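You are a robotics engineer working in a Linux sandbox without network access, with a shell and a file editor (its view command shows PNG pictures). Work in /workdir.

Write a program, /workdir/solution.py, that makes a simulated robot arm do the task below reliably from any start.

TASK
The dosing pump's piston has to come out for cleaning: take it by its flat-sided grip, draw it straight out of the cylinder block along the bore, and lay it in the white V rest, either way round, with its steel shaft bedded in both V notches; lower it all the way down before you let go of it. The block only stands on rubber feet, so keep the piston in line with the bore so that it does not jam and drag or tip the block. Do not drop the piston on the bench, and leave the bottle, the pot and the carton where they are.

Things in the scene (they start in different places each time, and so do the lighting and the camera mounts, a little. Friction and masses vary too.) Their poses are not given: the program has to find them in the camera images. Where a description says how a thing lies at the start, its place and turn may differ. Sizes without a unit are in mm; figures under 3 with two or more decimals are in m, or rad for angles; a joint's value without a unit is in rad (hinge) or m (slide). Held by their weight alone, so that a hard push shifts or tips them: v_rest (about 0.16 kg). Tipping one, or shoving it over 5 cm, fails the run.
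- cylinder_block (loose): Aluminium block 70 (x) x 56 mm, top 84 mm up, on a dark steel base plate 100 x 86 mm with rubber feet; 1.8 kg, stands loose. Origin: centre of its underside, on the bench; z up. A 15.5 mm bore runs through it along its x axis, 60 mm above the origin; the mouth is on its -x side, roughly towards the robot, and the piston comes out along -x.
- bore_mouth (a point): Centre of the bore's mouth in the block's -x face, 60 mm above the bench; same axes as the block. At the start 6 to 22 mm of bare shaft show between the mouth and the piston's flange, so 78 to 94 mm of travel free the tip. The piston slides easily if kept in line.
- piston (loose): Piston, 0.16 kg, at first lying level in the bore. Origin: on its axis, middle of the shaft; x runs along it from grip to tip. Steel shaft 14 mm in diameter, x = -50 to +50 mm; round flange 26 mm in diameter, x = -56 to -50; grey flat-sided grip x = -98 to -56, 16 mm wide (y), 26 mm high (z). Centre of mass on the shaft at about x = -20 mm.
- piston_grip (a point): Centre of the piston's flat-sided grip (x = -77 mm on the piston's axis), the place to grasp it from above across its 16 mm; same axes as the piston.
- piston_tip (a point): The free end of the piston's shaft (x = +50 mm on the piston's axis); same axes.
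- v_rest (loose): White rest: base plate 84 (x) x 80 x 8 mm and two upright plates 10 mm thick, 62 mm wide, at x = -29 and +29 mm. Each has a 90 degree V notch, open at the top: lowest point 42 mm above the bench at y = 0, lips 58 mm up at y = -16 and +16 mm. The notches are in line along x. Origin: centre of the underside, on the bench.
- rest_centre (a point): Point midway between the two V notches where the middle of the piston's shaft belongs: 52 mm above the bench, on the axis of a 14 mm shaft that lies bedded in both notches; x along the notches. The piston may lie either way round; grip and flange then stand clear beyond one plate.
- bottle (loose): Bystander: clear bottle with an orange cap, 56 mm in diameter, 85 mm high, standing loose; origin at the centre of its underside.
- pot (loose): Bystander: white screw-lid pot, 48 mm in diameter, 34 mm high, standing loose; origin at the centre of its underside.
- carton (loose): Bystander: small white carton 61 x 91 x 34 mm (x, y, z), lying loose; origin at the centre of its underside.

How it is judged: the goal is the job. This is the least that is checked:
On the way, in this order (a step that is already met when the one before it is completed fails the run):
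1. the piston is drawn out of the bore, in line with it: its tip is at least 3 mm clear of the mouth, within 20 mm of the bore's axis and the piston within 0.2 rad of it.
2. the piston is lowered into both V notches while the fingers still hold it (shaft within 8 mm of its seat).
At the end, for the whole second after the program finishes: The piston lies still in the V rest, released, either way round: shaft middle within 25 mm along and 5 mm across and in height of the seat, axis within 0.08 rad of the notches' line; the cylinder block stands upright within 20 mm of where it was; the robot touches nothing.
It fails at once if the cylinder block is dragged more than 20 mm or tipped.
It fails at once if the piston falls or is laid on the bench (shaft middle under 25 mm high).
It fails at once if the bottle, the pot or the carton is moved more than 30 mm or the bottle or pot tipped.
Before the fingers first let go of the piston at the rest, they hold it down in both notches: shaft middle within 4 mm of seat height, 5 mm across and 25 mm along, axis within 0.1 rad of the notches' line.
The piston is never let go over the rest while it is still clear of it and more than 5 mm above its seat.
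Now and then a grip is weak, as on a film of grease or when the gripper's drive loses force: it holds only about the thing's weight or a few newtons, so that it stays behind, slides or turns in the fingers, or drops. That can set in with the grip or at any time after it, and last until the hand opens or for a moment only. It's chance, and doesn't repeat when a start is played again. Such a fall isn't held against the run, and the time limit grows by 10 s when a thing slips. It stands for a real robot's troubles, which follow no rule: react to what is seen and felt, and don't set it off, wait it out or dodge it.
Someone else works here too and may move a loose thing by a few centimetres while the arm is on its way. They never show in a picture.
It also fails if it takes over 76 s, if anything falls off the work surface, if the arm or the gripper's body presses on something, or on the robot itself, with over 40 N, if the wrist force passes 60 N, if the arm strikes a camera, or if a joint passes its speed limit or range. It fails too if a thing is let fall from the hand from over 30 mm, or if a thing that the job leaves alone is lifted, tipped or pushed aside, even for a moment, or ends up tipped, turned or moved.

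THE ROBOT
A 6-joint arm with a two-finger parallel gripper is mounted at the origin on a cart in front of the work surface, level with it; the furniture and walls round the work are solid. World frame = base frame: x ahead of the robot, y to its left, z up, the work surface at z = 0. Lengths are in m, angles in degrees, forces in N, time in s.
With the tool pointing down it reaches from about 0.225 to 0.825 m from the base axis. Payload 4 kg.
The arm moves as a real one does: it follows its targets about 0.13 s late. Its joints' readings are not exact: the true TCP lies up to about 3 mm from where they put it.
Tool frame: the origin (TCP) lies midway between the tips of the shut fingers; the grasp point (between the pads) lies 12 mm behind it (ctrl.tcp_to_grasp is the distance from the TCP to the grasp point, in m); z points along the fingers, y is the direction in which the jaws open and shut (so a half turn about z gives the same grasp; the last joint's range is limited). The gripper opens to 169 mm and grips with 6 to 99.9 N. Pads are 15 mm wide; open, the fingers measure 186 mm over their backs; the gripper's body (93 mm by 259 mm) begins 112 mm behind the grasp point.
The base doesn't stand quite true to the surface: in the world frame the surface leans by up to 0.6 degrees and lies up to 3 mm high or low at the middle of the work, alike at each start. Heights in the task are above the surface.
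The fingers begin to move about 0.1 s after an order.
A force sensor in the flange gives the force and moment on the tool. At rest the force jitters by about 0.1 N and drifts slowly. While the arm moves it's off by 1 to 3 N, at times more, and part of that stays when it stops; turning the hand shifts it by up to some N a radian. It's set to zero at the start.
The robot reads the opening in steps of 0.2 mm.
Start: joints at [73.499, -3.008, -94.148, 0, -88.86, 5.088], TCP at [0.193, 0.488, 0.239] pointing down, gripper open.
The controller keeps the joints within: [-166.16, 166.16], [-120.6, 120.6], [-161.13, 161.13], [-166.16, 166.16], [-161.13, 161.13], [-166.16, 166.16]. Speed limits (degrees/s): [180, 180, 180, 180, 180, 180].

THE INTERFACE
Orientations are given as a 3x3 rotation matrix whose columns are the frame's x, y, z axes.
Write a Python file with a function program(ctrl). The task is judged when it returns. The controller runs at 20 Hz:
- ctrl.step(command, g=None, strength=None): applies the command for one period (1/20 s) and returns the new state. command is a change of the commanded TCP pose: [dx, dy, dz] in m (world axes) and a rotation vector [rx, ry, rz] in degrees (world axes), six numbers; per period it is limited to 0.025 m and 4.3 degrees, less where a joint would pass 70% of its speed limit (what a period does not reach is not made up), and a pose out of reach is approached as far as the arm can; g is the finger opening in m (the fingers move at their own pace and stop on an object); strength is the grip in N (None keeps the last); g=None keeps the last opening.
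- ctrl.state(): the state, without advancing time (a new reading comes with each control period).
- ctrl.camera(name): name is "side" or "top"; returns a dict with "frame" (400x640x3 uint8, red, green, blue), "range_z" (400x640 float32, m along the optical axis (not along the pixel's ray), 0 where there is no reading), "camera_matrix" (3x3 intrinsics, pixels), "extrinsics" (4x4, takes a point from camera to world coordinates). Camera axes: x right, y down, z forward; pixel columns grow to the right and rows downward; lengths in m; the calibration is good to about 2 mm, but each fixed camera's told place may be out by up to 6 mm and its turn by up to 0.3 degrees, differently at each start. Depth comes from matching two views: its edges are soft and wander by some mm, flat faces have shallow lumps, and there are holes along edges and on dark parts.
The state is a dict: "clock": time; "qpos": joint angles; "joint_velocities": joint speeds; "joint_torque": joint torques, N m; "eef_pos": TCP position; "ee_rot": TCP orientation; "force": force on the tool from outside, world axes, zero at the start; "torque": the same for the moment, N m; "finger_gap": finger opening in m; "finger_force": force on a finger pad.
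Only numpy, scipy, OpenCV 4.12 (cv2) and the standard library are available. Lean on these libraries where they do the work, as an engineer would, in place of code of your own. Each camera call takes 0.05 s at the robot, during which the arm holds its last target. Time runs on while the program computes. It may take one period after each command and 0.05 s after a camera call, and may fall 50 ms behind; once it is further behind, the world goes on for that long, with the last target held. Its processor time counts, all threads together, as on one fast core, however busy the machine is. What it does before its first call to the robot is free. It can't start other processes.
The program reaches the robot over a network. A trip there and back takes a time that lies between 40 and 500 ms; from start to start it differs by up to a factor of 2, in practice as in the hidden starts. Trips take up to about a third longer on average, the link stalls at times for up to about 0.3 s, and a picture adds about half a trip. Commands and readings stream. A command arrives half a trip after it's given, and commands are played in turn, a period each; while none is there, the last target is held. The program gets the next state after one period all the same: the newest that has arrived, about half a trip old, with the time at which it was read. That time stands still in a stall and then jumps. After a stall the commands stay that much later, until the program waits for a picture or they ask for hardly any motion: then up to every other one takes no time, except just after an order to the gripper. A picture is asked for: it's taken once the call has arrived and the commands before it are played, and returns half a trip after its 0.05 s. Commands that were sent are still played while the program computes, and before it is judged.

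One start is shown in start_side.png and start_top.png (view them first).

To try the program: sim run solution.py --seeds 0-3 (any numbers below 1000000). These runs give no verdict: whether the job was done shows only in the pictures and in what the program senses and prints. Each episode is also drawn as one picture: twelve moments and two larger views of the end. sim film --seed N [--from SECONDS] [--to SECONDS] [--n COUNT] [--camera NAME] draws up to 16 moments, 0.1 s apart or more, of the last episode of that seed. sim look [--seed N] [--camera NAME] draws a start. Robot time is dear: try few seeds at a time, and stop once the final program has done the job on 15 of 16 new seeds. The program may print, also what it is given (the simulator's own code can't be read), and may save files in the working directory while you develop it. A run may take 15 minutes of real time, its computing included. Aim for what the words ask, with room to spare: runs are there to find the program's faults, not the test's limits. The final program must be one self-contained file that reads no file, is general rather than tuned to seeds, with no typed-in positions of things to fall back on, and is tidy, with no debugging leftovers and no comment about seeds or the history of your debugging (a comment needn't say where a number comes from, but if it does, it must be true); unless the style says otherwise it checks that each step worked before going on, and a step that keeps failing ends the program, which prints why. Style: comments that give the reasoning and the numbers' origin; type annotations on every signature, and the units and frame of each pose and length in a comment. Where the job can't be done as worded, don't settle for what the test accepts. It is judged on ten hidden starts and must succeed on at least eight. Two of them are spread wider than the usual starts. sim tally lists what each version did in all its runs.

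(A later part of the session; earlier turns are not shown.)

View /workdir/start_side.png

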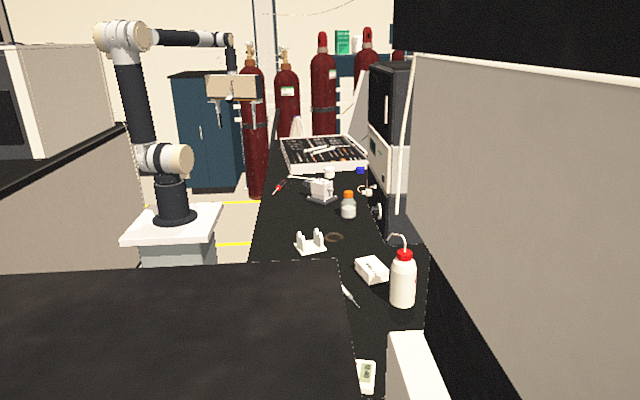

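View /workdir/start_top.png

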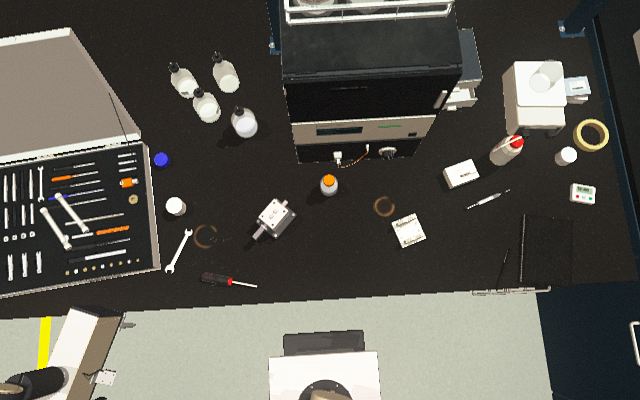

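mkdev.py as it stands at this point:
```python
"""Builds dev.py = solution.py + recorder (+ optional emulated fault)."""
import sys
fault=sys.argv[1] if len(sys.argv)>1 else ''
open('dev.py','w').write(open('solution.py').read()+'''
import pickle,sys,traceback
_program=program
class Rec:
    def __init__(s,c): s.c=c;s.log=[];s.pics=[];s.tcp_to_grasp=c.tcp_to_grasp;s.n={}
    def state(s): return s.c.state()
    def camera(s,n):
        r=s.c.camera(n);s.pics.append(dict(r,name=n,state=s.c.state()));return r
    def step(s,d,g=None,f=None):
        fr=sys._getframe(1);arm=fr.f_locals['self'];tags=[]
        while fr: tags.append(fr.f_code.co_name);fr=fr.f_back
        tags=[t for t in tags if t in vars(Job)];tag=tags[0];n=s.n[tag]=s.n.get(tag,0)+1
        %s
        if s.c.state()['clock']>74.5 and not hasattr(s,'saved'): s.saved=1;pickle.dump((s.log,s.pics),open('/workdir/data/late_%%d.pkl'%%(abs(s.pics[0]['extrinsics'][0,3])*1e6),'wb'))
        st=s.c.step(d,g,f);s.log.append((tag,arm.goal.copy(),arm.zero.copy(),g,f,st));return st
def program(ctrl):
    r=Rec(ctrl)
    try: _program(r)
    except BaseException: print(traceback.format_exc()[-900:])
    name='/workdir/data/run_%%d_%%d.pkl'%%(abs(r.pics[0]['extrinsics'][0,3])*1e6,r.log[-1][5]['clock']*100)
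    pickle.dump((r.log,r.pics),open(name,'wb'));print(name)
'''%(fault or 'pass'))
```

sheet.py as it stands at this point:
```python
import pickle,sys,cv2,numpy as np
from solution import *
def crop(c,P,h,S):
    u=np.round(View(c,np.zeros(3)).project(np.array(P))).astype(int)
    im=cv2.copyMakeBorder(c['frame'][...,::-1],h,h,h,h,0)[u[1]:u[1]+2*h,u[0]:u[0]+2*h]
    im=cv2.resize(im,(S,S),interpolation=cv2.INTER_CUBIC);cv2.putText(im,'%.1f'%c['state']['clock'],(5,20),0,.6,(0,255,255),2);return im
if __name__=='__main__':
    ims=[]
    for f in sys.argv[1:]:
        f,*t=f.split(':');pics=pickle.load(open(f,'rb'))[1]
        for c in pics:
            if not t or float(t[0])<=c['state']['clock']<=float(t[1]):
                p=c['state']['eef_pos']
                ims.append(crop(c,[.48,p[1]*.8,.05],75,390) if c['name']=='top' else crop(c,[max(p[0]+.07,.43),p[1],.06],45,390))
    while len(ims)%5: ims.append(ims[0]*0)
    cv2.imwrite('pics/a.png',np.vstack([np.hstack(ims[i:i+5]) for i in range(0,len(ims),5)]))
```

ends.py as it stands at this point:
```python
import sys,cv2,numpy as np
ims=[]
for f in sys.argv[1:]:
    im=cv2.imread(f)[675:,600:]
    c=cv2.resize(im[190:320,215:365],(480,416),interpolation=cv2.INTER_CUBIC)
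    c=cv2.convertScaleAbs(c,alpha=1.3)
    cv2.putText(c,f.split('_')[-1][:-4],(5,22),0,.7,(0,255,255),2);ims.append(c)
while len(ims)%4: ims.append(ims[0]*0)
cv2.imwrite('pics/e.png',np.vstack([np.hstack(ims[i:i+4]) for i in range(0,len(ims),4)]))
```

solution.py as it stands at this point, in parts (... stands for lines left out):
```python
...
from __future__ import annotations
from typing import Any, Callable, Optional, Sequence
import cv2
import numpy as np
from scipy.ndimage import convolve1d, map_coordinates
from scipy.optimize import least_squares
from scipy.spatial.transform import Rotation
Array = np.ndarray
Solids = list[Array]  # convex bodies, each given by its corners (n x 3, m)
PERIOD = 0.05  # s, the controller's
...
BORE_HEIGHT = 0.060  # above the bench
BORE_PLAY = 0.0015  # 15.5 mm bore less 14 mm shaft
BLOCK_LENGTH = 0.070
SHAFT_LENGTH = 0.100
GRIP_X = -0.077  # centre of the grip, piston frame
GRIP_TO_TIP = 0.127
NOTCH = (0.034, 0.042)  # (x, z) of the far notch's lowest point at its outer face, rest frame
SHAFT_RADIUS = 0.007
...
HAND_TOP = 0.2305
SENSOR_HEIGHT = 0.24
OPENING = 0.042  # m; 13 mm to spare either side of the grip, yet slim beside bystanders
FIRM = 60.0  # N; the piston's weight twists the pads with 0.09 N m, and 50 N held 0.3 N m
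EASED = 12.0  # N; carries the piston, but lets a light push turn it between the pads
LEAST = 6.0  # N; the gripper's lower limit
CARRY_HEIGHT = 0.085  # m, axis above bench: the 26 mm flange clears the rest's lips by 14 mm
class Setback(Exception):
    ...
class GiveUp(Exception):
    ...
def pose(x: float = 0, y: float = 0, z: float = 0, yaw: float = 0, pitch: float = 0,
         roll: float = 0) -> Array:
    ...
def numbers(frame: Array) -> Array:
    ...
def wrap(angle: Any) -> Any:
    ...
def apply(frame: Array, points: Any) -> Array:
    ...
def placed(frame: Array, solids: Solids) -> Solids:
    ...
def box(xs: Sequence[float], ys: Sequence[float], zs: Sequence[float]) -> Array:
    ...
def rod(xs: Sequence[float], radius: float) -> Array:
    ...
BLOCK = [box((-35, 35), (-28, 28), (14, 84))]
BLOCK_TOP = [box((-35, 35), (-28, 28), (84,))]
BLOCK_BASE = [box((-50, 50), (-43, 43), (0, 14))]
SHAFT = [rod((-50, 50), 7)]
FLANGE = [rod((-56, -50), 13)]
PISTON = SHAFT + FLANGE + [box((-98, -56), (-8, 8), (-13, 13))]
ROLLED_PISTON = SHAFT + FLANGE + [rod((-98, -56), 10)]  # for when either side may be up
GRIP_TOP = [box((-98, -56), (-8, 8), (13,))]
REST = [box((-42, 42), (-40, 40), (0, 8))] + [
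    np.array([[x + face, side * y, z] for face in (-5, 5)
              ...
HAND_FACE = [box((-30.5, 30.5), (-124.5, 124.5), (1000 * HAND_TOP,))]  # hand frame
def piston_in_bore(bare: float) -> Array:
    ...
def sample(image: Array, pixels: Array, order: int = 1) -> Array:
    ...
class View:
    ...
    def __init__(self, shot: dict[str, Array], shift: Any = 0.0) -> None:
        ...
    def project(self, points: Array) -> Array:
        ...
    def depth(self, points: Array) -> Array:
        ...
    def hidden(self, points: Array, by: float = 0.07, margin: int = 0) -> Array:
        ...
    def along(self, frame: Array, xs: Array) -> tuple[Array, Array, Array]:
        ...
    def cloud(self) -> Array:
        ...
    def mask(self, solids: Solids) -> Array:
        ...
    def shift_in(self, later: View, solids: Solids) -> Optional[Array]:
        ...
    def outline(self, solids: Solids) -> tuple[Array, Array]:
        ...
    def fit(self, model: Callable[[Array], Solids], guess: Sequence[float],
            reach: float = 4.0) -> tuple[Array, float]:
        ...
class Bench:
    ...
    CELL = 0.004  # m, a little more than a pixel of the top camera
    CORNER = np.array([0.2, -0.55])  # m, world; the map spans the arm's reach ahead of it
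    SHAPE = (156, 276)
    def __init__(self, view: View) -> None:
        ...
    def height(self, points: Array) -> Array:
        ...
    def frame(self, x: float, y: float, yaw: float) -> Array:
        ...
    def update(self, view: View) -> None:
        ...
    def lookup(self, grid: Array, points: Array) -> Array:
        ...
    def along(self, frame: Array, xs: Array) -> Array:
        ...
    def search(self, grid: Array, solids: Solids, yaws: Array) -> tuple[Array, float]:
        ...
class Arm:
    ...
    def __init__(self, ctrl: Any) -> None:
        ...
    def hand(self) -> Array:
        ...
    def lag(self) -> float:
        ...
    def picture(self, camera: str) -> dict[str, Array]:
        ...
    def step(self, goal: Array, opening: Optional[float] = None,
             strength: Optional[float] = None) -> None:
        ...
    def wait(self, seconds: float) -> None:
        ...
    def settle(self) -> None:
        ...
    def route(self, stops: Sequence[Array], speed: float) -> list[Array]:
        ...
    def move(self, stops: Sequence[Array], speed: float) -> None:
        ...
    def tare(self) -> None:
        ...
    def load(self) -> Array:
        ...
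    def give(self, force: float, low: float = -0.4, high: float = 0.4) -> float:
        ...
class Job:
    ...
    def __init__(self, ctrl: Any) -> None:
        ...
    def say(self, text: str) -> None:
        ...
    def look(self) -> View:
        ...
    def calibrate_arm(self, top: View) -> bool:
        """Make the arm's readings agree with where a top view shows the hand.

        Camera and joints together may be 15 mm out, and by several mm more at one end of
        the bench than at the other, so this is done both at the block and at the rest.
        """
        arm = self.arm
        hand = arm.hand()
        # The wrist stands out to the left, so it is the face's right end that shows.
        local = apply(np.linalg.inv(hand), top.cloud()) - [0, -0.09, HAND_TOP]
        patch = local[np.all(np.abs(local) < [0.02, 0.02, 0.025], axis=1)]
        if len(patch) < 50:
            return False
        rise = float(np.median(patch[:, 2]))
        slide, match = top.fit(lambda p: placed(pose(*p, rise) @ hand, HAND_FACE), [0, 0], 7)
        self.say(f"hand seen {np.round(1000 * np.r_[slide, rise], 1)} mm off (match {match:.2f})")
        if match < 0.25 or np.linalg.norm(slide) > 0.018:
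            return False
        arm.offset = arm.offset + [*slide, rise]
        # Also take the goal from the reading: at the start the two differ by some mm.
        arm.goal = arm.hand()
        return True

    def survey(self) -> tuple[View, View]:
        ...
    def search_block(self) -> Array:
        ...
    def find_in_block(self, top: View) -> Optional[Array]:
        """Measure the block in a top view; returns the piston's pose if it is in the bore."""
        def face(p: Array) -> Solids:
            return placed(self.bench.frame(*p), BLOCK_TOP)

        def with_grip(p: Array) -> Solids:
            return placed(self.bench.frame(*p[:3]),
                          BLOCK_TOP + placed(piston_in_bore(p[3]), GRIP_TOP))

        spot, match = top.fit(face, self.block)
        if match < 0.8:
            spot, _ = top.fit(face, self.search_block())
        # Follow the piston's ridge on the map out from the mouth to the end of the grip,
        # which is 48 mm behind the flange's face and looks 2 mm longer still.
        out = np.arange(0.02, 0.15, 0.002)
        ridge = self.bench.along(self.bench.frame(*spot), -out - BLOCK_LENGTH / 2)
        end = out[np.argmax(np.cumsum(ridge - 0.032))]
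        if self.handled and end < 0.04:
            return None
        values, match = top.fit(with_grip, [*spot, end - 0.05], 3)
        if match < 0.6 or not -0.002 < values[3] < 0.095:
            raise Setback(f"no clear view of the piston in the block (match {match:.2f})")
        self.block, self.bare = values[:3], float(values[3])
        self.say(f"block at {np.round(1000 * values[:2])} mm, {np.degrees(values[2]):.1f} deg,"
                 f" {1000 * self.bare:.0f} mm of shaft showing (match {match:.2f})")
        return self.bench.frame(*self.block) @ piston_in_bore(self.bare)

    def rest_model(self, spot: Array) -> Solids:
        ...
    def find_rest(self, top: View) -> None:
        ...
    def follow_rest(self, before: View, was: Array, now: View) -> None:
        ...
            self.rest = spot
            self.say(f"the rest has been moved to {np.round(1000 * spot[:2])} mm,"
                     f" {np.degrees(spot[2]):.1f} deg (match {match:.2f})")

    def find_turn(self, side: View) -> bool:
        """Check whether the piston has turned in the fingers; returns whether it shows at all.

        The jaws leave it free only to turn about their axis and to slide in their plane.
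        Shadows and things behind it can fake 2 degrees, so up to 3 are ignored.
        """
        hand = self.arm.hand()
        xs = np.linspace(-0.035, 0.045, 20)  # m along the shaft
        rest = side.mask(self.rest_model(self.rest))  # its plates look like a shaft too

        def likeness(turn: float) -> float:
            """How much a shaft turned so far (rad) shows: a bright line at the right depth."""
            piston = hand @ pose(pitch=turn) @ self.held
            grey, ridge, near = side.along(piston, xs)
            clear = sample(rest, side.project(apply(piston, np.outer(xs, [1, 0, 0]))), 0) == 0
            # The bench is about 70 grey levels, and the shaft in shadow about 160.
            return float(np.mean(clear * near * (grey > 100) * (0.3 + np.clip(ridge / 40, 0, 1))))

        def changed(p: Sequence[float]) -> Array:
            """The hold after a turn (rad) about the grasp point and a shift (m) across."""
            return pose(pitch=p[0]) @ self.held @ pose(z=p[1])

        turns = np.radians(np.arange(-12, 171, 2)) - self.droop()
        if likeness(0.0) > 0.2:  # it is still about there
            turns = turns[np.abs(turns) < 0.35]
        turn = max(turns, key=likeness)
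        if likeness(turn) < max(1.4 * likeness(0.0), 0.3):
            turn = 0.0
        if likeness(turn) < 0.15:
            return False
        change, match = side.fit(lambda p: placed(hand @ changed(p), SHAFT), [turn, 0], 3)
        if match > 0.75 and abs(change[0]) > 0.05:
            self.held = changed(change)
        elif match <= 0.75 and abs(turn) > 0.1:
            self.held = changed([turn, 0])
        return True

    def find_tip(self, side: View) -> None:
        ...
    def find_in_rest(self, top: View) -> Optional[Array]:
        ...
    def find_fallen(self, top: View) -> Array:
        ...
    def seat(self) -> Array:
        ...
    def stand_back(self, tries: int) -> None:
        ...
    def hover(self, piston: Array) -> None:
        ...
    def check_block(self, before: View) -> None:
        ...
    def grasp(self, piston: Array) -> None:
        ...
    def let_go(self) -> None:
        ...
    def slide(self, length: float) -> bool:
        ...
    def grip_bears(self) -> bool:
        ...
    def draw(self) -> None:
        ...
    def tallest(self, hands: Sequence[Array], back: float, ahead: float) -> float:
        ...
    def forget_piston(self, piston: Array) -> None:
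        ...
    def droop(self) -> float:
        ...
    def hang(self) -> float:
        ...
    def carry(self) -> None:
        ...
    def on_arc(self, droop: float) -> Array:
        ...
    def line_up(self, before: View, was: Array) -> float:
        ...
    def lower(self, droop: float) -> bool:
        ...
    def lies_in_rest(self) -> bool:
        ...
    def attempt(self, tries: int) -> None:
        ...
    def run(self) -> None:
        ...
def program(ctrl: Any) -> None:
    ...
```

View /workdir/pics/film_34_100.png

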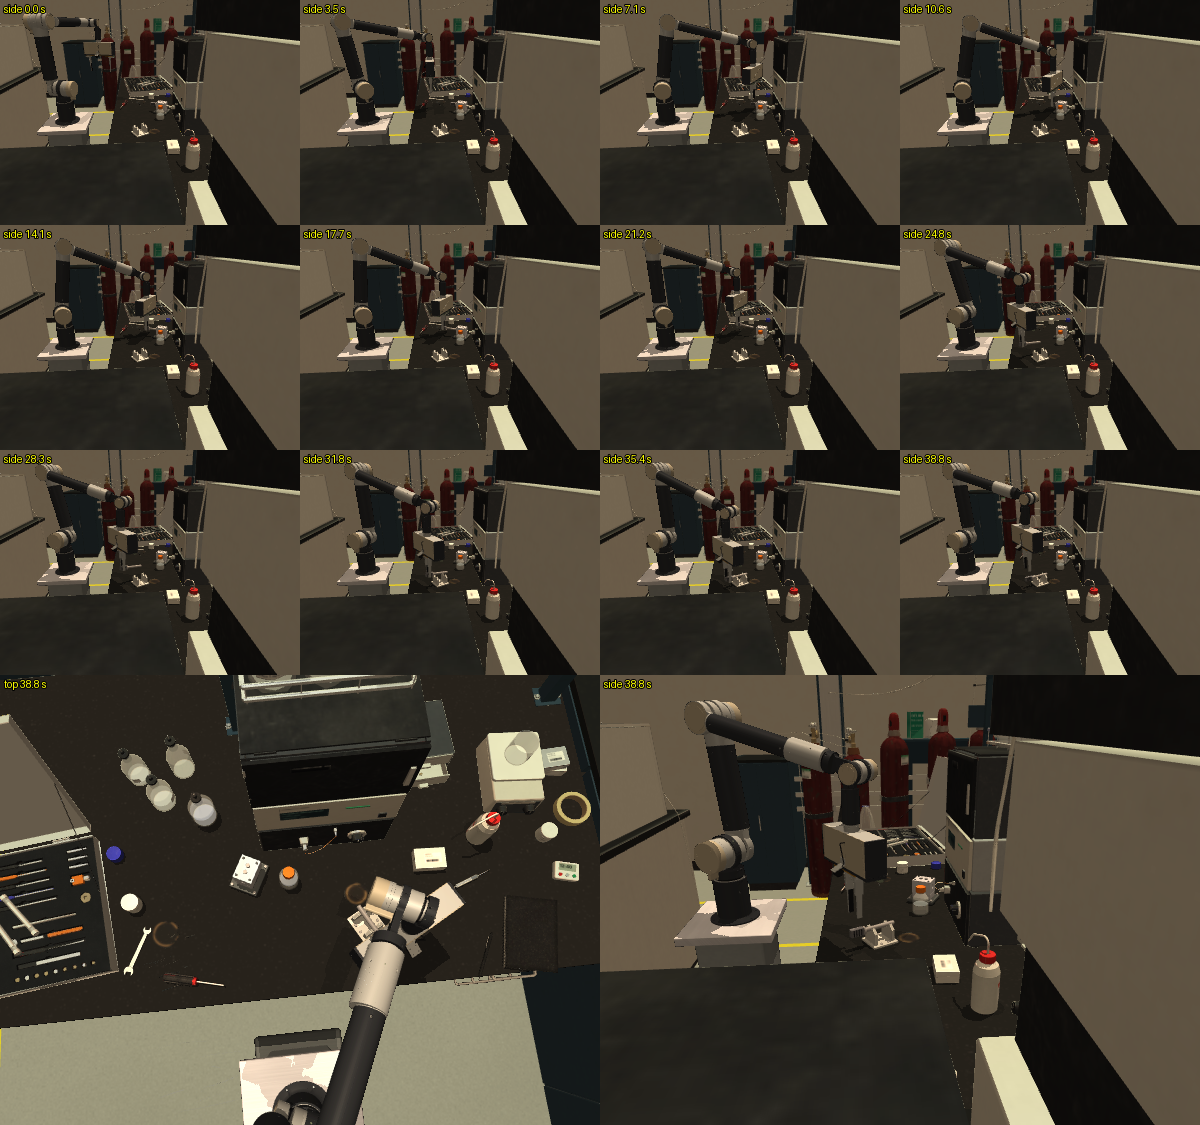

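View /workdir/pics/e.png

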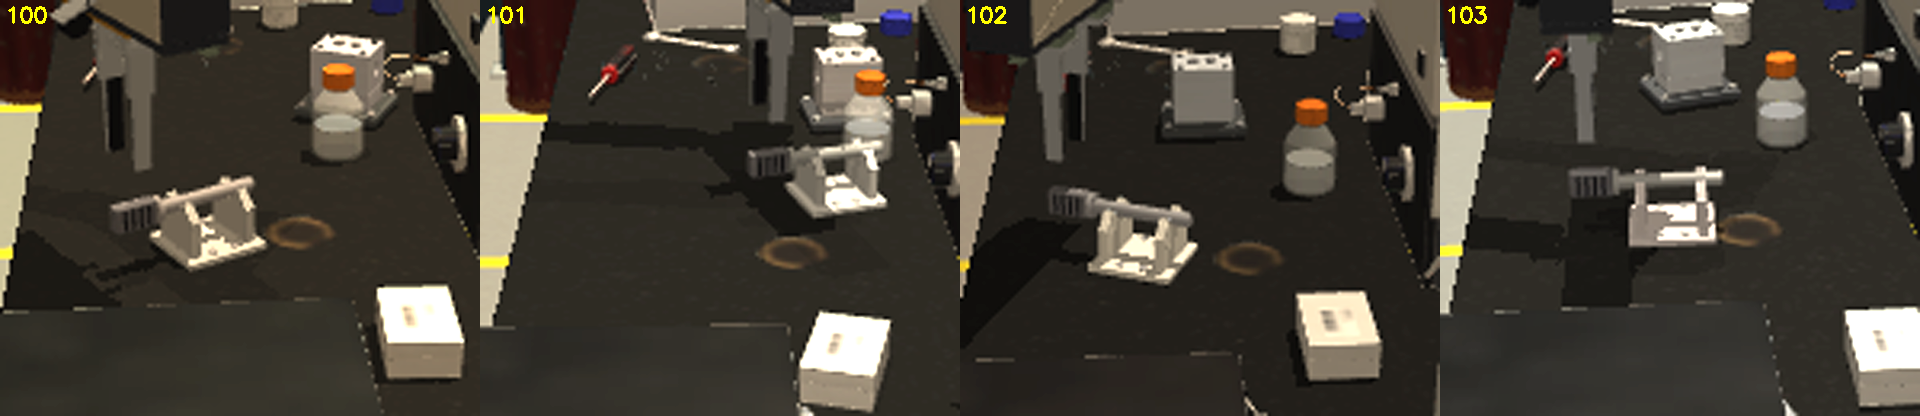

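```bash
cd /workdir && sim tally | tail -3; python3 mkdev.py; sim run dev.py --seeds 100
```

```text
version 18, dev.py: 1 runs, on seeds 12; peak wrist force 6 N, highest fall 6 mm, largest shift of a thing to be left alone 0 mm
version 19, dev.py: 1 runs, on seeds 12; peak wrist force 6 N, highest fall 2 mm, largest shift of a thing to be left alone 0 mm
version 20, solution.py as it stands: 4 runs, on seeds 100-103; peak wrist force 6 N, highest fall 0 mm, largest shift of a thing to be left alone 0 mm
seed 100: ran (39.28 s, 0.48 s of it while the program computed)
  peaks (forces smoothed over 0.04 s; joint_speed as a share of its limit): {'wrist_N': 5.82, 'joint_speed': 0.28}
  printed:
      4.2 s  hand seen [-1.4 -7.3 -0.3] mm off (match 0.56)
      4.2 s  rest at [ 489. -247.] mm, 27.6 deg (match 1.00)
      4.2 s  block at [661.  78.] mm, -27.2 deg, 6 mm of shaft showing (match 0.93)
     11.3 s  gripped: gap 15.6 mm, 60 N, +1.2 mm aside
     19.7 s  the piston is out, 0 deg from level
     25.1 s  hand seen [0.1 0.9 0.5] mm off (match 0.44)
     35.1 s  lowered: 5.9 N, -0.8 mm from the expected height, -0.3 mm aside
     37.8 s  done: the piston lies in the rest
    /workdir/data/run_288959_3731.pkl
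seed 100 drawn, picture: /workdir/pics/film_35_100.png
1 run
```

```bash
cd /workdir && cat > t.py <<'E'
import pickle,numpy as np,sys
from solution import *
log,pics=pickle.load(open('data/run_288959_3731.pkl','rb'))
print([(c['name'],round(c['state']['clock'],1)) for c in pics])
rng=np.random.default_rng(0)
for c in pics:
    if c['name']!='side' or not 25<c['state']['clock']<33: continue
    s=c['state'];tcp=np.eye(4);tcp[:3,:3]=s['ee_rot'];tcp[:3,3]=s['eef_pos']+np.array([-1.3,-6.4,.2])*1e-3
    hand=tcp@np.linalg.inv(pose(z=-.012,roll=np.pi))
    v=View(c); top=View(pics[0]); b=Bench(top)
    solids=placed(b.frame(.489,-.247,np.radians(27.6)),REST);ac=v.axes[:,:2]
    sl,m=v.fit(lambda p: placed(pose(*(ac@p)),solids),[0,0],5)
    out=[]
    for k in range(25):
        v=View(c,-ac@sl+rng.normal(0,.001,3))
        j=Job.__new__(Job);j.bench=b;j.rest=np.array([.489,-.247,np.radians(27.6)]);j.held=pose(x=-GRIP_X)
        class A: pass
        j.arm=A();j.arm.hand=lambda:hand
        ok=j.find_turn(v);out.append(round(np.degrees(j.droop())) if ok else None)
    print(round(s['clock'],1),sl,m,out, v.fit(lambda p: placed(hand@pose(pitch=p[0])@pose(x=-GRIP_X,z=p[1]),SHAFT),[0,0],3))
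E
python3 t.py; python3 sheet.py data/run_288959_3731.pkl:24:52; sim film --seed 100 --from 25.3 --to 26 --n 2 >/dev/null
```

View /workdir/pics/a.png

```text
[('top', 0.3), ('side', 3.5), ('top', 4.2), ('side', 6.7), ('side', 19.7), ('top', 25.1), ('side', 25.9), ('side', 28.0), ('side', 37.8)]
25.9 [-0.0024076  -0.00133893] 0.8455284552845529 [0, 0, 0, 0, 0, 0, 0, 0, 0, 0, 0, 0, 0, 0, 0, 0, 0, 0, 0, 0, 0, 0, 0, 0, 0] (array([0.04328988, 0.00659107]), 0.7878787878787878)
28.0 [-0.00248114 -0.00130492] 0.8292682926829268 [0, 0, 0, 0, 0, 0, 0, 0, 0, 0, 0, 0, 0, 0, 0, 0, 0, 0, 0, 0, 0, 0, 0, 0, 0] (array([0.05157627, 0.00658298]), 0.6060606060606061)
```

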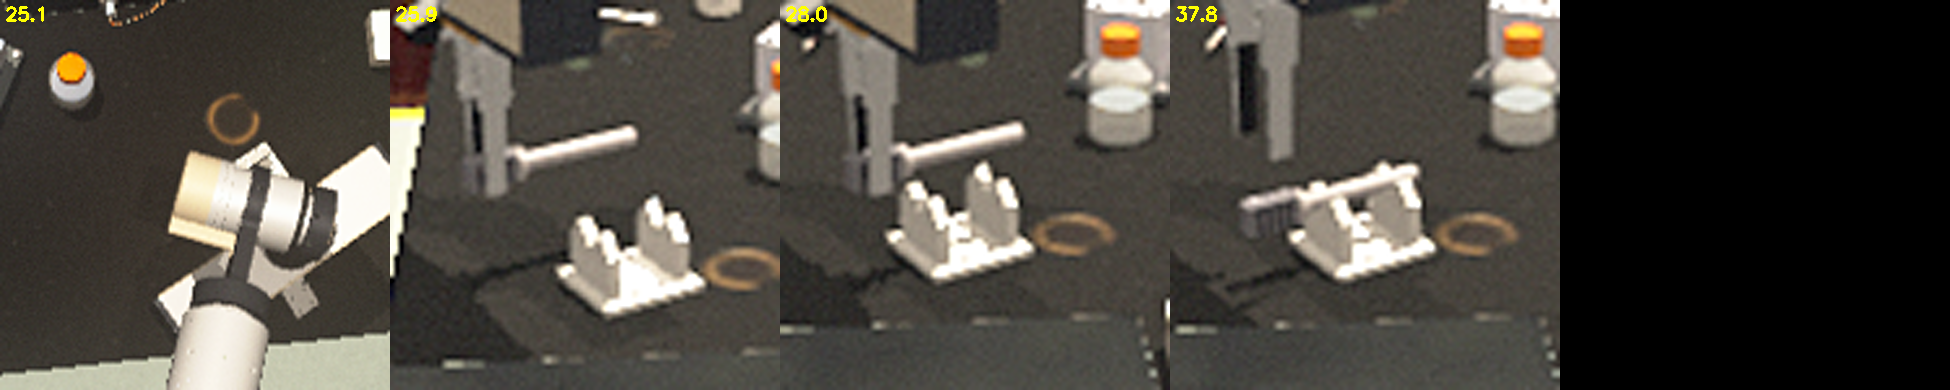

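```bash
cd /workdir && ls -t data/run_*.pkl | head -40 > list.txt; cat > t.py <<'E'
import pickle,numpy as np,sys
from solution import *
for f in open('list.txt').read().split():
    try:
        log,pics=pickle.load(open(f,'rb'))
        top=View(pics[0]);j=Job.__new__(Job);j.bench=Bench(top);j.rest=np.zeros(3);j.say=lambda t:None
        j.find_rest(top)
    except Exception as e: print(f,e);continue
    v=View(pics[1]);solids=j.rest_model(j.rest);ac=v.axes[:,:2]
    sl,m=v.fit(lambda p: placed(pose(*(ac@p)),solids),[0,0],5)
    ts=np.array([l[5]['clock'] for l in log]);out=[]
    for c in pics:
        if c['name']!='side': continue
        i=np.searchsorted(ts,c['state']['clock']-.1)-1
        if not 0.014<c['state']['finger_gap']<0.017: continue
        hand=log[i][1];v=View(c,-ac@sl)
        p,m=v.fit(lambda p: placed(hand@pose(pitch=p[0])@pose(x=-GRIP_X,z=p[1]),SHAFT),[0,0],3)
        out.append('%+.3f %+4.1f tip%+4.1f m%.2f'%(p[0],p[1]*1e3,(p[1]-.127*p[0])*1e3,m))
    print(f[9:-4],' | '.join(out[:5]))
E
python3 t.py
```

```text
288959_3731 -0.004 +0.2 tip+0.7 m0.92 | +0.039 +5.1 tip+0.2 m0.73 | +0.052 +6.3 tip-0.3 m0.61
301165_3811 -0.031 -4.2 tip-0.2 m0.80 | -0.043 -1.3 tip+4.2 m0.09 | +0.367 +31.7 tip-15.0 m0.06 | +0.009 +8.2 tip+7.0 m0.21
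301165_4160 -0.040 -4.6 tip+0.5 m0.80 | -0.069 -2.9 tip+5.9 m0.08 | -0.002 +9.5 tip+9.8 m0.02 | +0.173 +15.2 tip-6.7 m0.28 | +0.294 +22.0 tip-15.3 m0.24
301165_4889 -0.036 -4.4 tip+0.1 m0.80
291050_4345 -0.029 +0.6 tip+4.3 m0.88 | +0.118 -9.1 tip-24.1 m0.15 | +0.000 +0.0 tip+0.0 m0.00 | +0.004 -6.7 tip-7.3 m0.13 | +0.265 +28.1 tip-5.5 m0.29
297326_5357 -0.005 +0.7 tip+1.3 m0.93 | -0.006 +0.5 tip+1.3 m0.94 | -0.011 +0.4 tip+1.8 m0.93
317063_3421 -0.015 -0.5 tip+1.5 m0.93 | +0.010 +2.3 tip+1.0 m0.94 | +0.013 +3.1 tip+1.5 m0.94
291050_8582 -0.035 +0.2 tip+4.6 m0.88 | +0.000 +0.0 tip+0.0 m0.00 | +0.000 +0.0 tip+0.0 m0.00 | +0.123 +7.1 tip-8.5 m0.13 | +0.226 +20.5 tip-8.2 m0.29
291050_7584 -0.031 +0.4 tip+4.4 m0.88 | -0.243 -14.9 tip+16.0 m0.67 | +0.000 +0.0 tip+0.0 m0.00 | +0.000 +0.0 tip+0.0 m0.00 | -0.031 +1.9 tip+5.9 m0.03
299913_3852 -0.022 -2.1 tip+0.7 m0.67 | -0.024 -0.2 tip+2.8 m0.93 | -0.022 -0.9 tip+1.9 m0.87
294026_3490 +0.002 +1.6 tip+1.3 m0.89 | -0.003 +0.9 tip+1.2 m0.91 | -0.011 +0.6 tip+2.1 m0.92
291050_3538 -0.033 +0.3 tip+4.4 m0.88 | -0.016 +0.5 tip+2.5 m0.83 | -0.026 -0.4 tip+2.9 m0.92
317063_3418 -0.014 -0.4 tip+1.4 m0.93 | +0.010 +2.8 tip+1.6 m0.94 | +0.016 +3.6 tip+1.6 m0.94
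296155_5014 -0.003 +0.3 tip+0.7 m0.72 | -0.024 -0.3 tip+2.8 m0.95 | -0.018 -0.1 tip+2.2 m0.91
296155_4215 
301165_3816 -0.033 -4.3 tip-0.1 m0.82 | -0.043 -0.4 tip+5.0 m0.08 | +0.003 +10.5 tip+10.1 m0.03 | -0.014 +6.1 tip+7.9 m0.21
297326_4994 -0.006 +0.8 tip+1.6 m0.93 | -0.002 -1.5 tip-1.3 m0.92 | -0.004 -1.4 tip-0.8 m0.94
294146_3515 +0.003 +2.2 tip+1.8 m0.93 | -0.004 +2.1 tip+2.5 m0.94 | +0.036 +6.6 tip+2.0 m0.84
321112_3788 +0.012 +1.8 tip+0.3 m0.84 | -0.023 -0.0 tip+2.9 m0.81 | -0.031 -0.4 tip+3.6 m0.76
301165_3578 -0.018 -3.2 tip-0.9 m0.82 | +0.001 +1.1 tip+0.9 m0.90 | -0.003 +1.1 tip+1.5 m0.91
297326_3388 -0.005 +0.9 tip+1.5 m0.93 | -0.013 +0.9 tip+2.6 m0.94 | -0.011 +1.3 tip+2.7 m0.94
```

```bash
cd /workdir && python3 - <<'E'
s=open('solution.py').read()
def rep(a,b):
    global s
    assert s.count(a)==1,a
    s=s.replace(a,b)
rep("""        The jaws leave it free only to turn about their axis and to slide in their plane.
        Shadows and things behind it can fake 2 degrees, so up to 3 are ignored.
""","""        The jaws leave it free only to turn about their axis and to slide in their plane.
""")
rep("""        change, match = side.fit(lambda p: placed(hand @ changed(p), SHAFT), [turn, 0], 3)
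        if match > 0.75 and abs(change[0]) > 0.05:
            self.held = changed(change)
""","""        (slope, shift), match = side.fit(lambda p: placed(hand @ changed(p), SHAFT), [turn, 0], 3)
        # Shading can fake 3 degrees of slope, yet misplaces the tip by under 5 mm. So go by how
        # far the tip has sunk (m), and believe a shift only if it is the way the weight pulls.
        sunk = GRIP_TO_TIP * slope - shift
        if match > 0.75 and abs(sunk) > 0.006:
            self.held = changed([slope - max(shift, 0) / GRIP_TO_TIP, min(shift, 0)])
""")
open('solution.py','w').write(s)
E
awk 'length>100' solution.py; python3 - <<'E'
# offline check of find_turn on the recorded drooping runs
import pickle,numpy as np,sys
sys.path.insert(0,'/workdir')
from solution import *
for f in ['301165_3811','301165_4160','291050_4345','301165_3816','288959_3731','294146_3515']:
    log,pics=pickle.load(open(f'/workdir/data/run_{f}.pkl','rb'))
    top=View(pics[0]);j=Job.__new__(Job);j.bench=Bench(top);j.rest=np.zeros(3);j.say=lambda t:None;j.find_rest(top)
    v=View(pics[1]);solids=j.rest_model(j.rest);ac=v.axes[:,:2]
    sl,m=v.fit(lambda p: placed(pose(*(ac@p)),solids),[0,0],5)
    ts=np.array([l[5]['clock'] for l in log]);out=[];j.held=pose(x=-GRIP_X)
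    class A: pass
    j.arm=A()
    for c in pics:
        if c['name']!='side' or not 0.014<c['state']['finger_gap']<0.017: continue
        hand=log[np.searchsorted(ts,c['state']['clock']-.1)-1][1];j.arm.hand=lambda:hand
        ok=j.find_turn(View(c,-ac@sl));out.append('%s %.0f %.1f'%(ok,np.degrees(j.droop()),np.linalg.inv(j.held)[2,3]*1e3))
    print(f,out)
E
sim run solution.py --seeds 104-107
```

```text
301165_3811 ['True -0 0.0', 'True 29 15.5', 'True 29 15.5', 'True 29 15.5']
301165_4160 ['True -0 0.0', 'True 26 22.3', 'True 49 22.9', 'True 49 22.9', 'True 49 22.9']
291050_4345 ['True -0 0.0', 'True 35 2.2', 'True 58 2.2', 'True 58 2.2', 'True 58 2.2']
301165_3816 ['True -0 0.0', 'True 28 16.0', 'True 28 16.0', 'True 28 16.0']
288959_3731 ['True -0 0.0', 'True -0 0.0', 'True -0 0.0']
294146_3515 ['True -0 0.0', 'True -0 0.0', 'True -0 0.0']
seed 104: ran (38.55 s, 0.64 s of it while the program computed)
  peaks (forces smoothed over 0.04 s; joint_speed as a share of its limit): {'wrist_N': 6.61, 'joint_speed': 0.2}
  printed:
      4.5 s  hand seen [-5.1  1.6 -1.6] mm off (match 0.51)
      4.5 s  rest at [ 526. -179.] mm, -24.8 deg (match 1.00)
      4.5 s  block at [654. 145.] mm, -15.5 deg, 16 mm of shaft showing (match 0.92)
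     11.8 s  gripped: gap 15.6 mm, 60 N, +0.8 mm aside
     19.9 s  the piston is out, 0 deg from level
     24.3 s  hand seen [0.5 0.3 0.5] mm off (match 0.50)
     34.2 s  lowered: 8.1 N, -0.4 mm from the expected height, -0.1 mm aside
     37.1 s  done: the piston lies in the rest
seed 105: ran (37.24 s, 0.58 s of it while the program computed)
  peaks (forces smoothed over 0.04 s; joint_speed as a share of its limit): {'wrist_N': 5.92, 'joint_speed': 0.18}; upsets: ['v_rest was moved 29 mm at 22.5 s']
  printed:
      4.0 s  hand seen [5.6 8.3 0.3] mm off (match 0.58)
      4.0 s  rest at [ 561. -152.] mm, 2.8 deg (match 1.00)
      4.0 s  block at [648. 294.] mm, 9.9 deg, 15 mm of shaft showing (match 0.92)
     11.0 s  gripped: gap 15.6 mm, 60 N, +0.1 mm aside
     19.2 s  the piston is out, 0 deg from level
     24.1 s  hand seen [-1.5  0.4 -0.9] mm off (match 0.60)
     25.0 s  the rest has been moved to [ 583. -132.] mm, 2.8 deg (match 0.85)
     33.1 s  lowered: 7.4 N, +0.9 mm from the expected height, -0.1 mm aside
     35.8 s  done: the piston lies in the rest
seed 106: ran (40.78 s, 0.54 s of it while the program computed)
  peaks (forces smoothed over 0.04 s; joint_speed as a share of its limit): {'wrist_N': 7.5, 'joint_speed': 0.31}
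  printed:
      4.1 s  hand seen [-11.8  -3.3  -2.2] mm off (match 0.36)
      4.1 s  rest at [540. -93.] mm, 15.8 deg (match 1.00)
      4.1 s  block at [631. 129.] mm, -36.8 deg, 7 mm of shaft showing (match 0.93)
     13.9 s  gripped: gap 15.8 mm, 59 N, -3.4 mm aside
     21.7 s  the piston is out, 0 deg from level
     26.7 s  hand seen [9.9 0.2 0. ] mm off (match 0.53)
     27.5 s  the piston has slid -7 mm in the fingers
     36.7 s  lowered: 8.2 N, -0.3 mm from the expected height, +0.1 mm aside
     39.3 s  done: the piston lies in the rest
seed 107: ran (36.98 s, 0.48 s of it while the program computed)
  peaks (forces smoothed over 0.04 s; joint_speed as a share of its limit): {'wrist_N': 5.53, 'joint_speed': 0.21}
  printed:
      4.0 s  hand seen [ 0.6 -3.4 -0.2] mm off (match 0.60)
      4.0 s  rest at [ 623. -142.] mm, -15.5 deg (match 0.99)
      4.0 s  block at [594.  40.] mm, -2.1 deg, 13 mm of shaft showing (match 0.86)
     11.0 s  gripped: gap 15.6 mm, 60 N, +0.8 mm aside
     18.8 s  the piston is out, 0 deg from level
     23.7 s  hand seen [0.  0.7 0.9] mm off (match 0.51)
     33.0 s  lowered: 6.1 N, +0.2 mm from the expected height, +0.0 mm aside
     35.6 s  done: the piston lies in the rest
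seed 104 drawn, picture: /workdir/pics/film_39_104.png
seed 105 drawn, picture: /workdir/pics/film_39_105.png
seed 106 drawn, picture: /workdir/pics/film_39_106.png
seed 107 drawn, picture: /workdir/pics/film_39_107.png
4 run
```

```bash
cd /workdir && python3 ends.py pics/film_39_10[4-7].png; python3 mkdev.py "assert tag!='hover'"; sim run dev.py --seeds 106 | grep -E "seen|pkl"
```

View /workdir/pics/e.png

```text
      4.1 s  hand seen [-11.8  -3.3  -2.3] mm off (match 0.36)
    /workdir/data/run_286454_344.pkl
```

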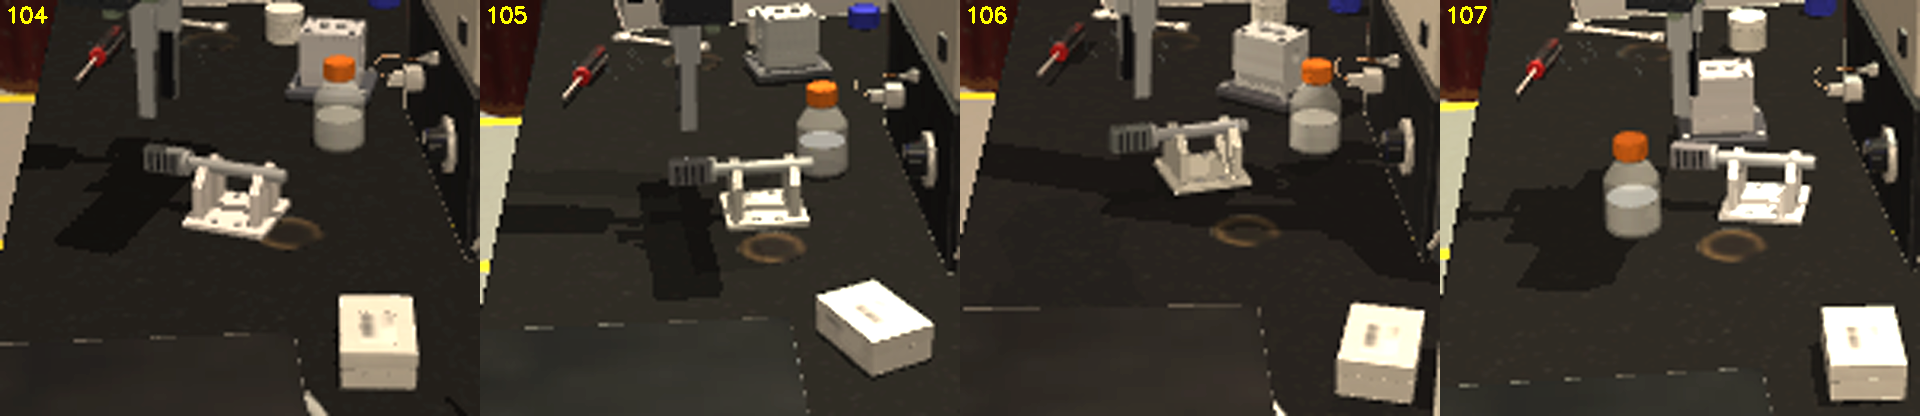

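```bash
cd /workdir && cat > t.py <<'E'
import pickle,numpy as np,sys,cv2
from solution import *
ims=[]
for f,k in (('286454_344',2),('288959_3731',2),('288959_3731',5),('291050_4345',2)):
    log,pics=pickle.load(open(f'data/run_{f}.pkl','rb'));c=pics[k];s=c['state'];top=View(c)
    tcp=np.eye(4);tcp[:3,:3]=s['ee_rot'];tcp[:3,3]=s['eef_pos'];hand=tcp@np.linalg.inv(pose(z=-.0115,roll=np.pi))
    local = apply(np.linalg.inv(hand), top.cloud()) - [0, -0.09, HAND_TOP]
    rise=np.median(local[np.all(np.abs(local) < [0.02, 0.02, 0.025], axis=1)][:,2])
    model=lambda p: placed(pose(*p, rise) @ hand, HAND_FACE)
    sl,m=top.fit(model,[0,0],7);print(f,sl,m,[ (np.round(a*1e3,1),round(b,2)) for a,b in (top.fit(model,[x,y],3) for x in(-.008,0,.008) for y in (0,))])
    u=np.round(top.project(apply(hand,[0,-.04,HAND_TOP]))).astype(int)-[65,45]
    im=cv2.resize(c['frame'][u[1]:u[1]+90,u[0]:u[0]+130,::-1],None,fx=7,fy=7,interpolation=cv2.INTER_NEAREST)
    p=(top.project(model(sl)[0])-u+.5)*7
    cv2.polylines(im,[p[[0,1,3,2]].astype(np.int32)],True,(0,0,255));ims.append(im)
cv2.imwrite('pics/a.png',np.vstack([np.hstack(ims[:2]),np.hstack(ims[2:])]))
E
python3 t.py
```

View /workdir/pics/a.png

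```text
286454_344 [-0.0118483  -0.00331939] 0.3607142857142857 [(array([-11.8,  -3.3]), 0.36), (array([-1.8, -3.2]), 0.51), (array([-1.8, -3.2]), 0.51)]
288959_3731 [-0.00139372 -0.00731607] 0.555956678700361 [(array([-1.4, -7.3]), 0.56), (array([-1.4, -7.3]), 0.56), (array([-1.4, -7.3]), 0.56)]
288959_3731 [-0.00126625 -0.00642953] 0.4396887159533074 [(array([-1.3, -6.4]), 0.44), (array([-1.3, -6.4]), 0.44), (array([-1.3, -6.4]), 0.44)]
291050_4345 [0.00250072 0.00451435] 0.5166051660516605 [(array([-6.8,  4.5]), 0.34), (array([2.5, 4.5]), 0.52), (array([2.5, 4.5]), 0.52)]
```

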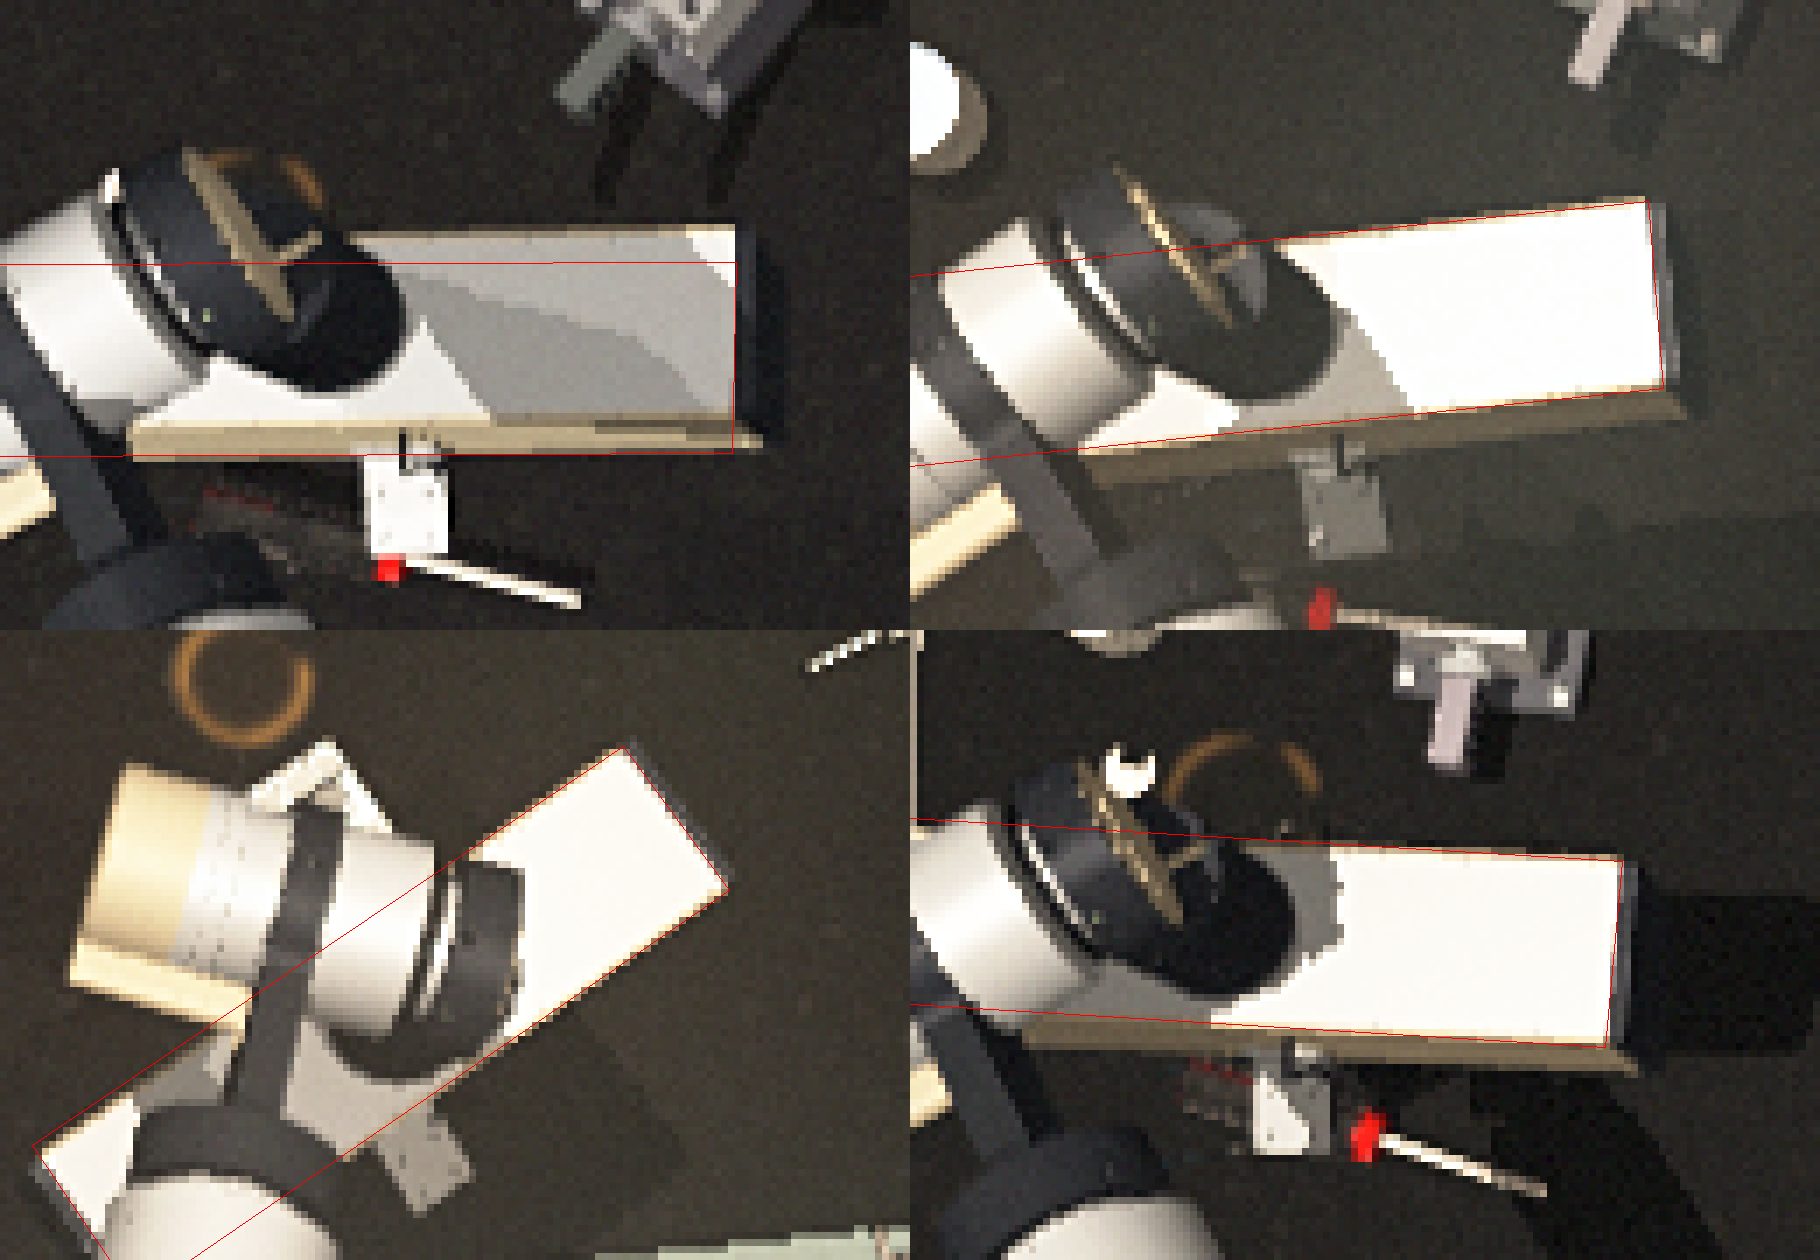

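```bash
cd /workdir && python3 - <<'E'
s=open('solution.py').read()
a="""        slide, match = top.fit(lambda p: placed(pose(*p, rise) @ hand, HAND_FACE), [0, 0], 7)
"""
b="""
        def face(p: Array) -> Solids:
            return placed(pose(*p, rise) @ hand, HAND_FACE)

        # In some light the foot of a side wall, 10 mm off, is a sharper edge than the face's own.
        first, _ = top.fit(face, [0, 0], 7)
        slide, match = max((top.fit(face, first + off * hand[:2, 0], 2)
                            for off in (0, -0.01, 0.01)), key=lambda f: f[1])
"""
assert s.count(a)==1
open('solution.py','w').write(s.replace(a,b))
E
cat > t.py <<'E'
import pickle,numpy as np,glob,time
from solution import *
for f in sorted(glob.glob('data/run_*.pkl')):
    log,pics=pickle.load(open(f,'rb'));out=[]
    for c in pics[1:]:
        if c['name']!='top':continue
        s=c['state'];top=View(c)
        tcp=np.eye(4);tcp[:3,:3]=s['ee_rot'];tcp[:3,3]=s['eef_pos'];hand=tcp@np.linalg.inv(pose(z=-.0115,roll=np.pi))
        local = apply(np.linalg.inv(hand), top.cloud()) - [0, -0.09, HAND_TOP]
        P=local[np.all(np.abs(local) < [0.02, 0.02, 0.025], axis=1)]
        if len(P)<50: continue
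        rise=np.median(P[:,2]);face=lambda p: placed(pose(*p, rise) @ hand, HAND_FACE)
        t=time.time();first,m=top.fit(face,[0,0],7)
        r=[top.fit(face, first + off * hand[:2, 0], 2) for off in (0,-.01,.01)];sl,mm=max(r,key=lambda f:f[1])
        out.append('%s%s %.2f/%.2f/%.2f'%('!!' if np.linalg.norm(sl-first)>.001 else '',np.round(sl*1e3),*[x[1] for x in r]))
    print(f[9:-4],' | '.join(out[:4]),round(time.time()-t,2))
E
python3 t.py; awk 'length>100' solution.py
```

```text
286454_344 !![-2. -3.] 0.36/0.07/0.51 0.04
288959_3731 [-1. -7.] 0.56/0.18/0.57 | [-1. -6.] 0.44/0.47/0.01 0.04
291050_3538 [3. 5.] 0.52/0.33/0.56 | [3. 5.] 0.59/0.34/0.59 0.03
291050_4345 [2. 5.] 0.52/0.34/0.55 | [3. 5.] 0.57/0.34/0.57 0.04
291050_7584 [3. 5.] 0.52/0.33/0.54 | [3. 5.] 0.58/0.35/0.59 | [3. 4.] 0.55/0.55/0.18 | [3. 5.] 0.55/0.33/0.66 0.04
291050_8582 [3. 5.] 0.52/0.34/0.55 | [3. 5.] 0.58/0.34/0.59 | [3. 4.] 0.55/0.54/0.58 | [3. 5.] 0.60/0.60/0.16 0.04
294026_3490 !![-2. -3.] 0.57/0.56/0.61 | [-3. -3.] 0.54/0.34/0.55 0.04
294146_3515 [8. 3.] 0.58/0.35/0.61 | [7. 3.] 0.54/0.53/0.60 0.04
296155_4215 [-2.  7.] 0.57/0.55/0.62 | [-3.  5.] 0.63/0.73/0.65 | [-2.  5.] 0.55/0.62/0.70 | [-2.  6.] 0.58/0.65/0.69 0.04
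296155_5014 [-3.  7.] 0.57/0.58/0.63 | [-2.  5.] 0.56/0.63/0.70 | [-1.  8.] 0.58/0.37/0.19 0.04
297326_3388 [-6. -0.] 0.59/0.57/0.50 | [-6. -0.] 0.54/0.37/0.53 0.04
297326_4994 !![-5. -0.] 0.59/0.58/0.61 | [-6. -1.] 0.57/0.58/0.67 | [-6. -0.] 0.59/0.34/0.21 0.04
297326_5357 [-6. -0.] 0.56/0.56/0.64 | [-6. -1.] 0.57/0.57/0.69 | [-6. -0.] 0.54/0.37/0.19 0.04
299913_3852 [-1.  2.] 0.59/0.23/0.10 | [0. 5.] 0.44/0.44/0.55 0.04
301165_3578 [0. 3.] 0.60/0.59/0.65 | [-1.  4.] 0.54/0.30/0.59 0.04
301165_3811 [1. 3.] 0.61/0.61/0.65 | [-1.  4.] 0.54/0.30/0.57 0.04
301165_3816 [0. 3.] 0.60/0.59/0.65 | [-1.  4.] 0.54/0.30/0.55 0.04
301165_4160 [1. 3.] 0.61/0.61/0.65 | [-1.  4.] 0.53/0.30/0.56 0.04
301165_4889 [1. 3.] 0.61/0.61/0.65 | [5. 3.] 0.58/0.59/0.57 | [-1.  4.] 0.42/0.28/0.42 0.07
317063_3418 [-5.  3.] 0.59/0.59/0.13 | [-4.  3.] 0.46/0.47/0.45 0.04
317063_3421 [-5.  3.] 0.61/0.61/0.13 | [-4.  4.] 0.48/0.50/0.17 0.04
321112_3788 [-0.  1.] 0.52/0.30/0.52 | [ 2. -0.] 0.47/0.47/0.47 0.04
```

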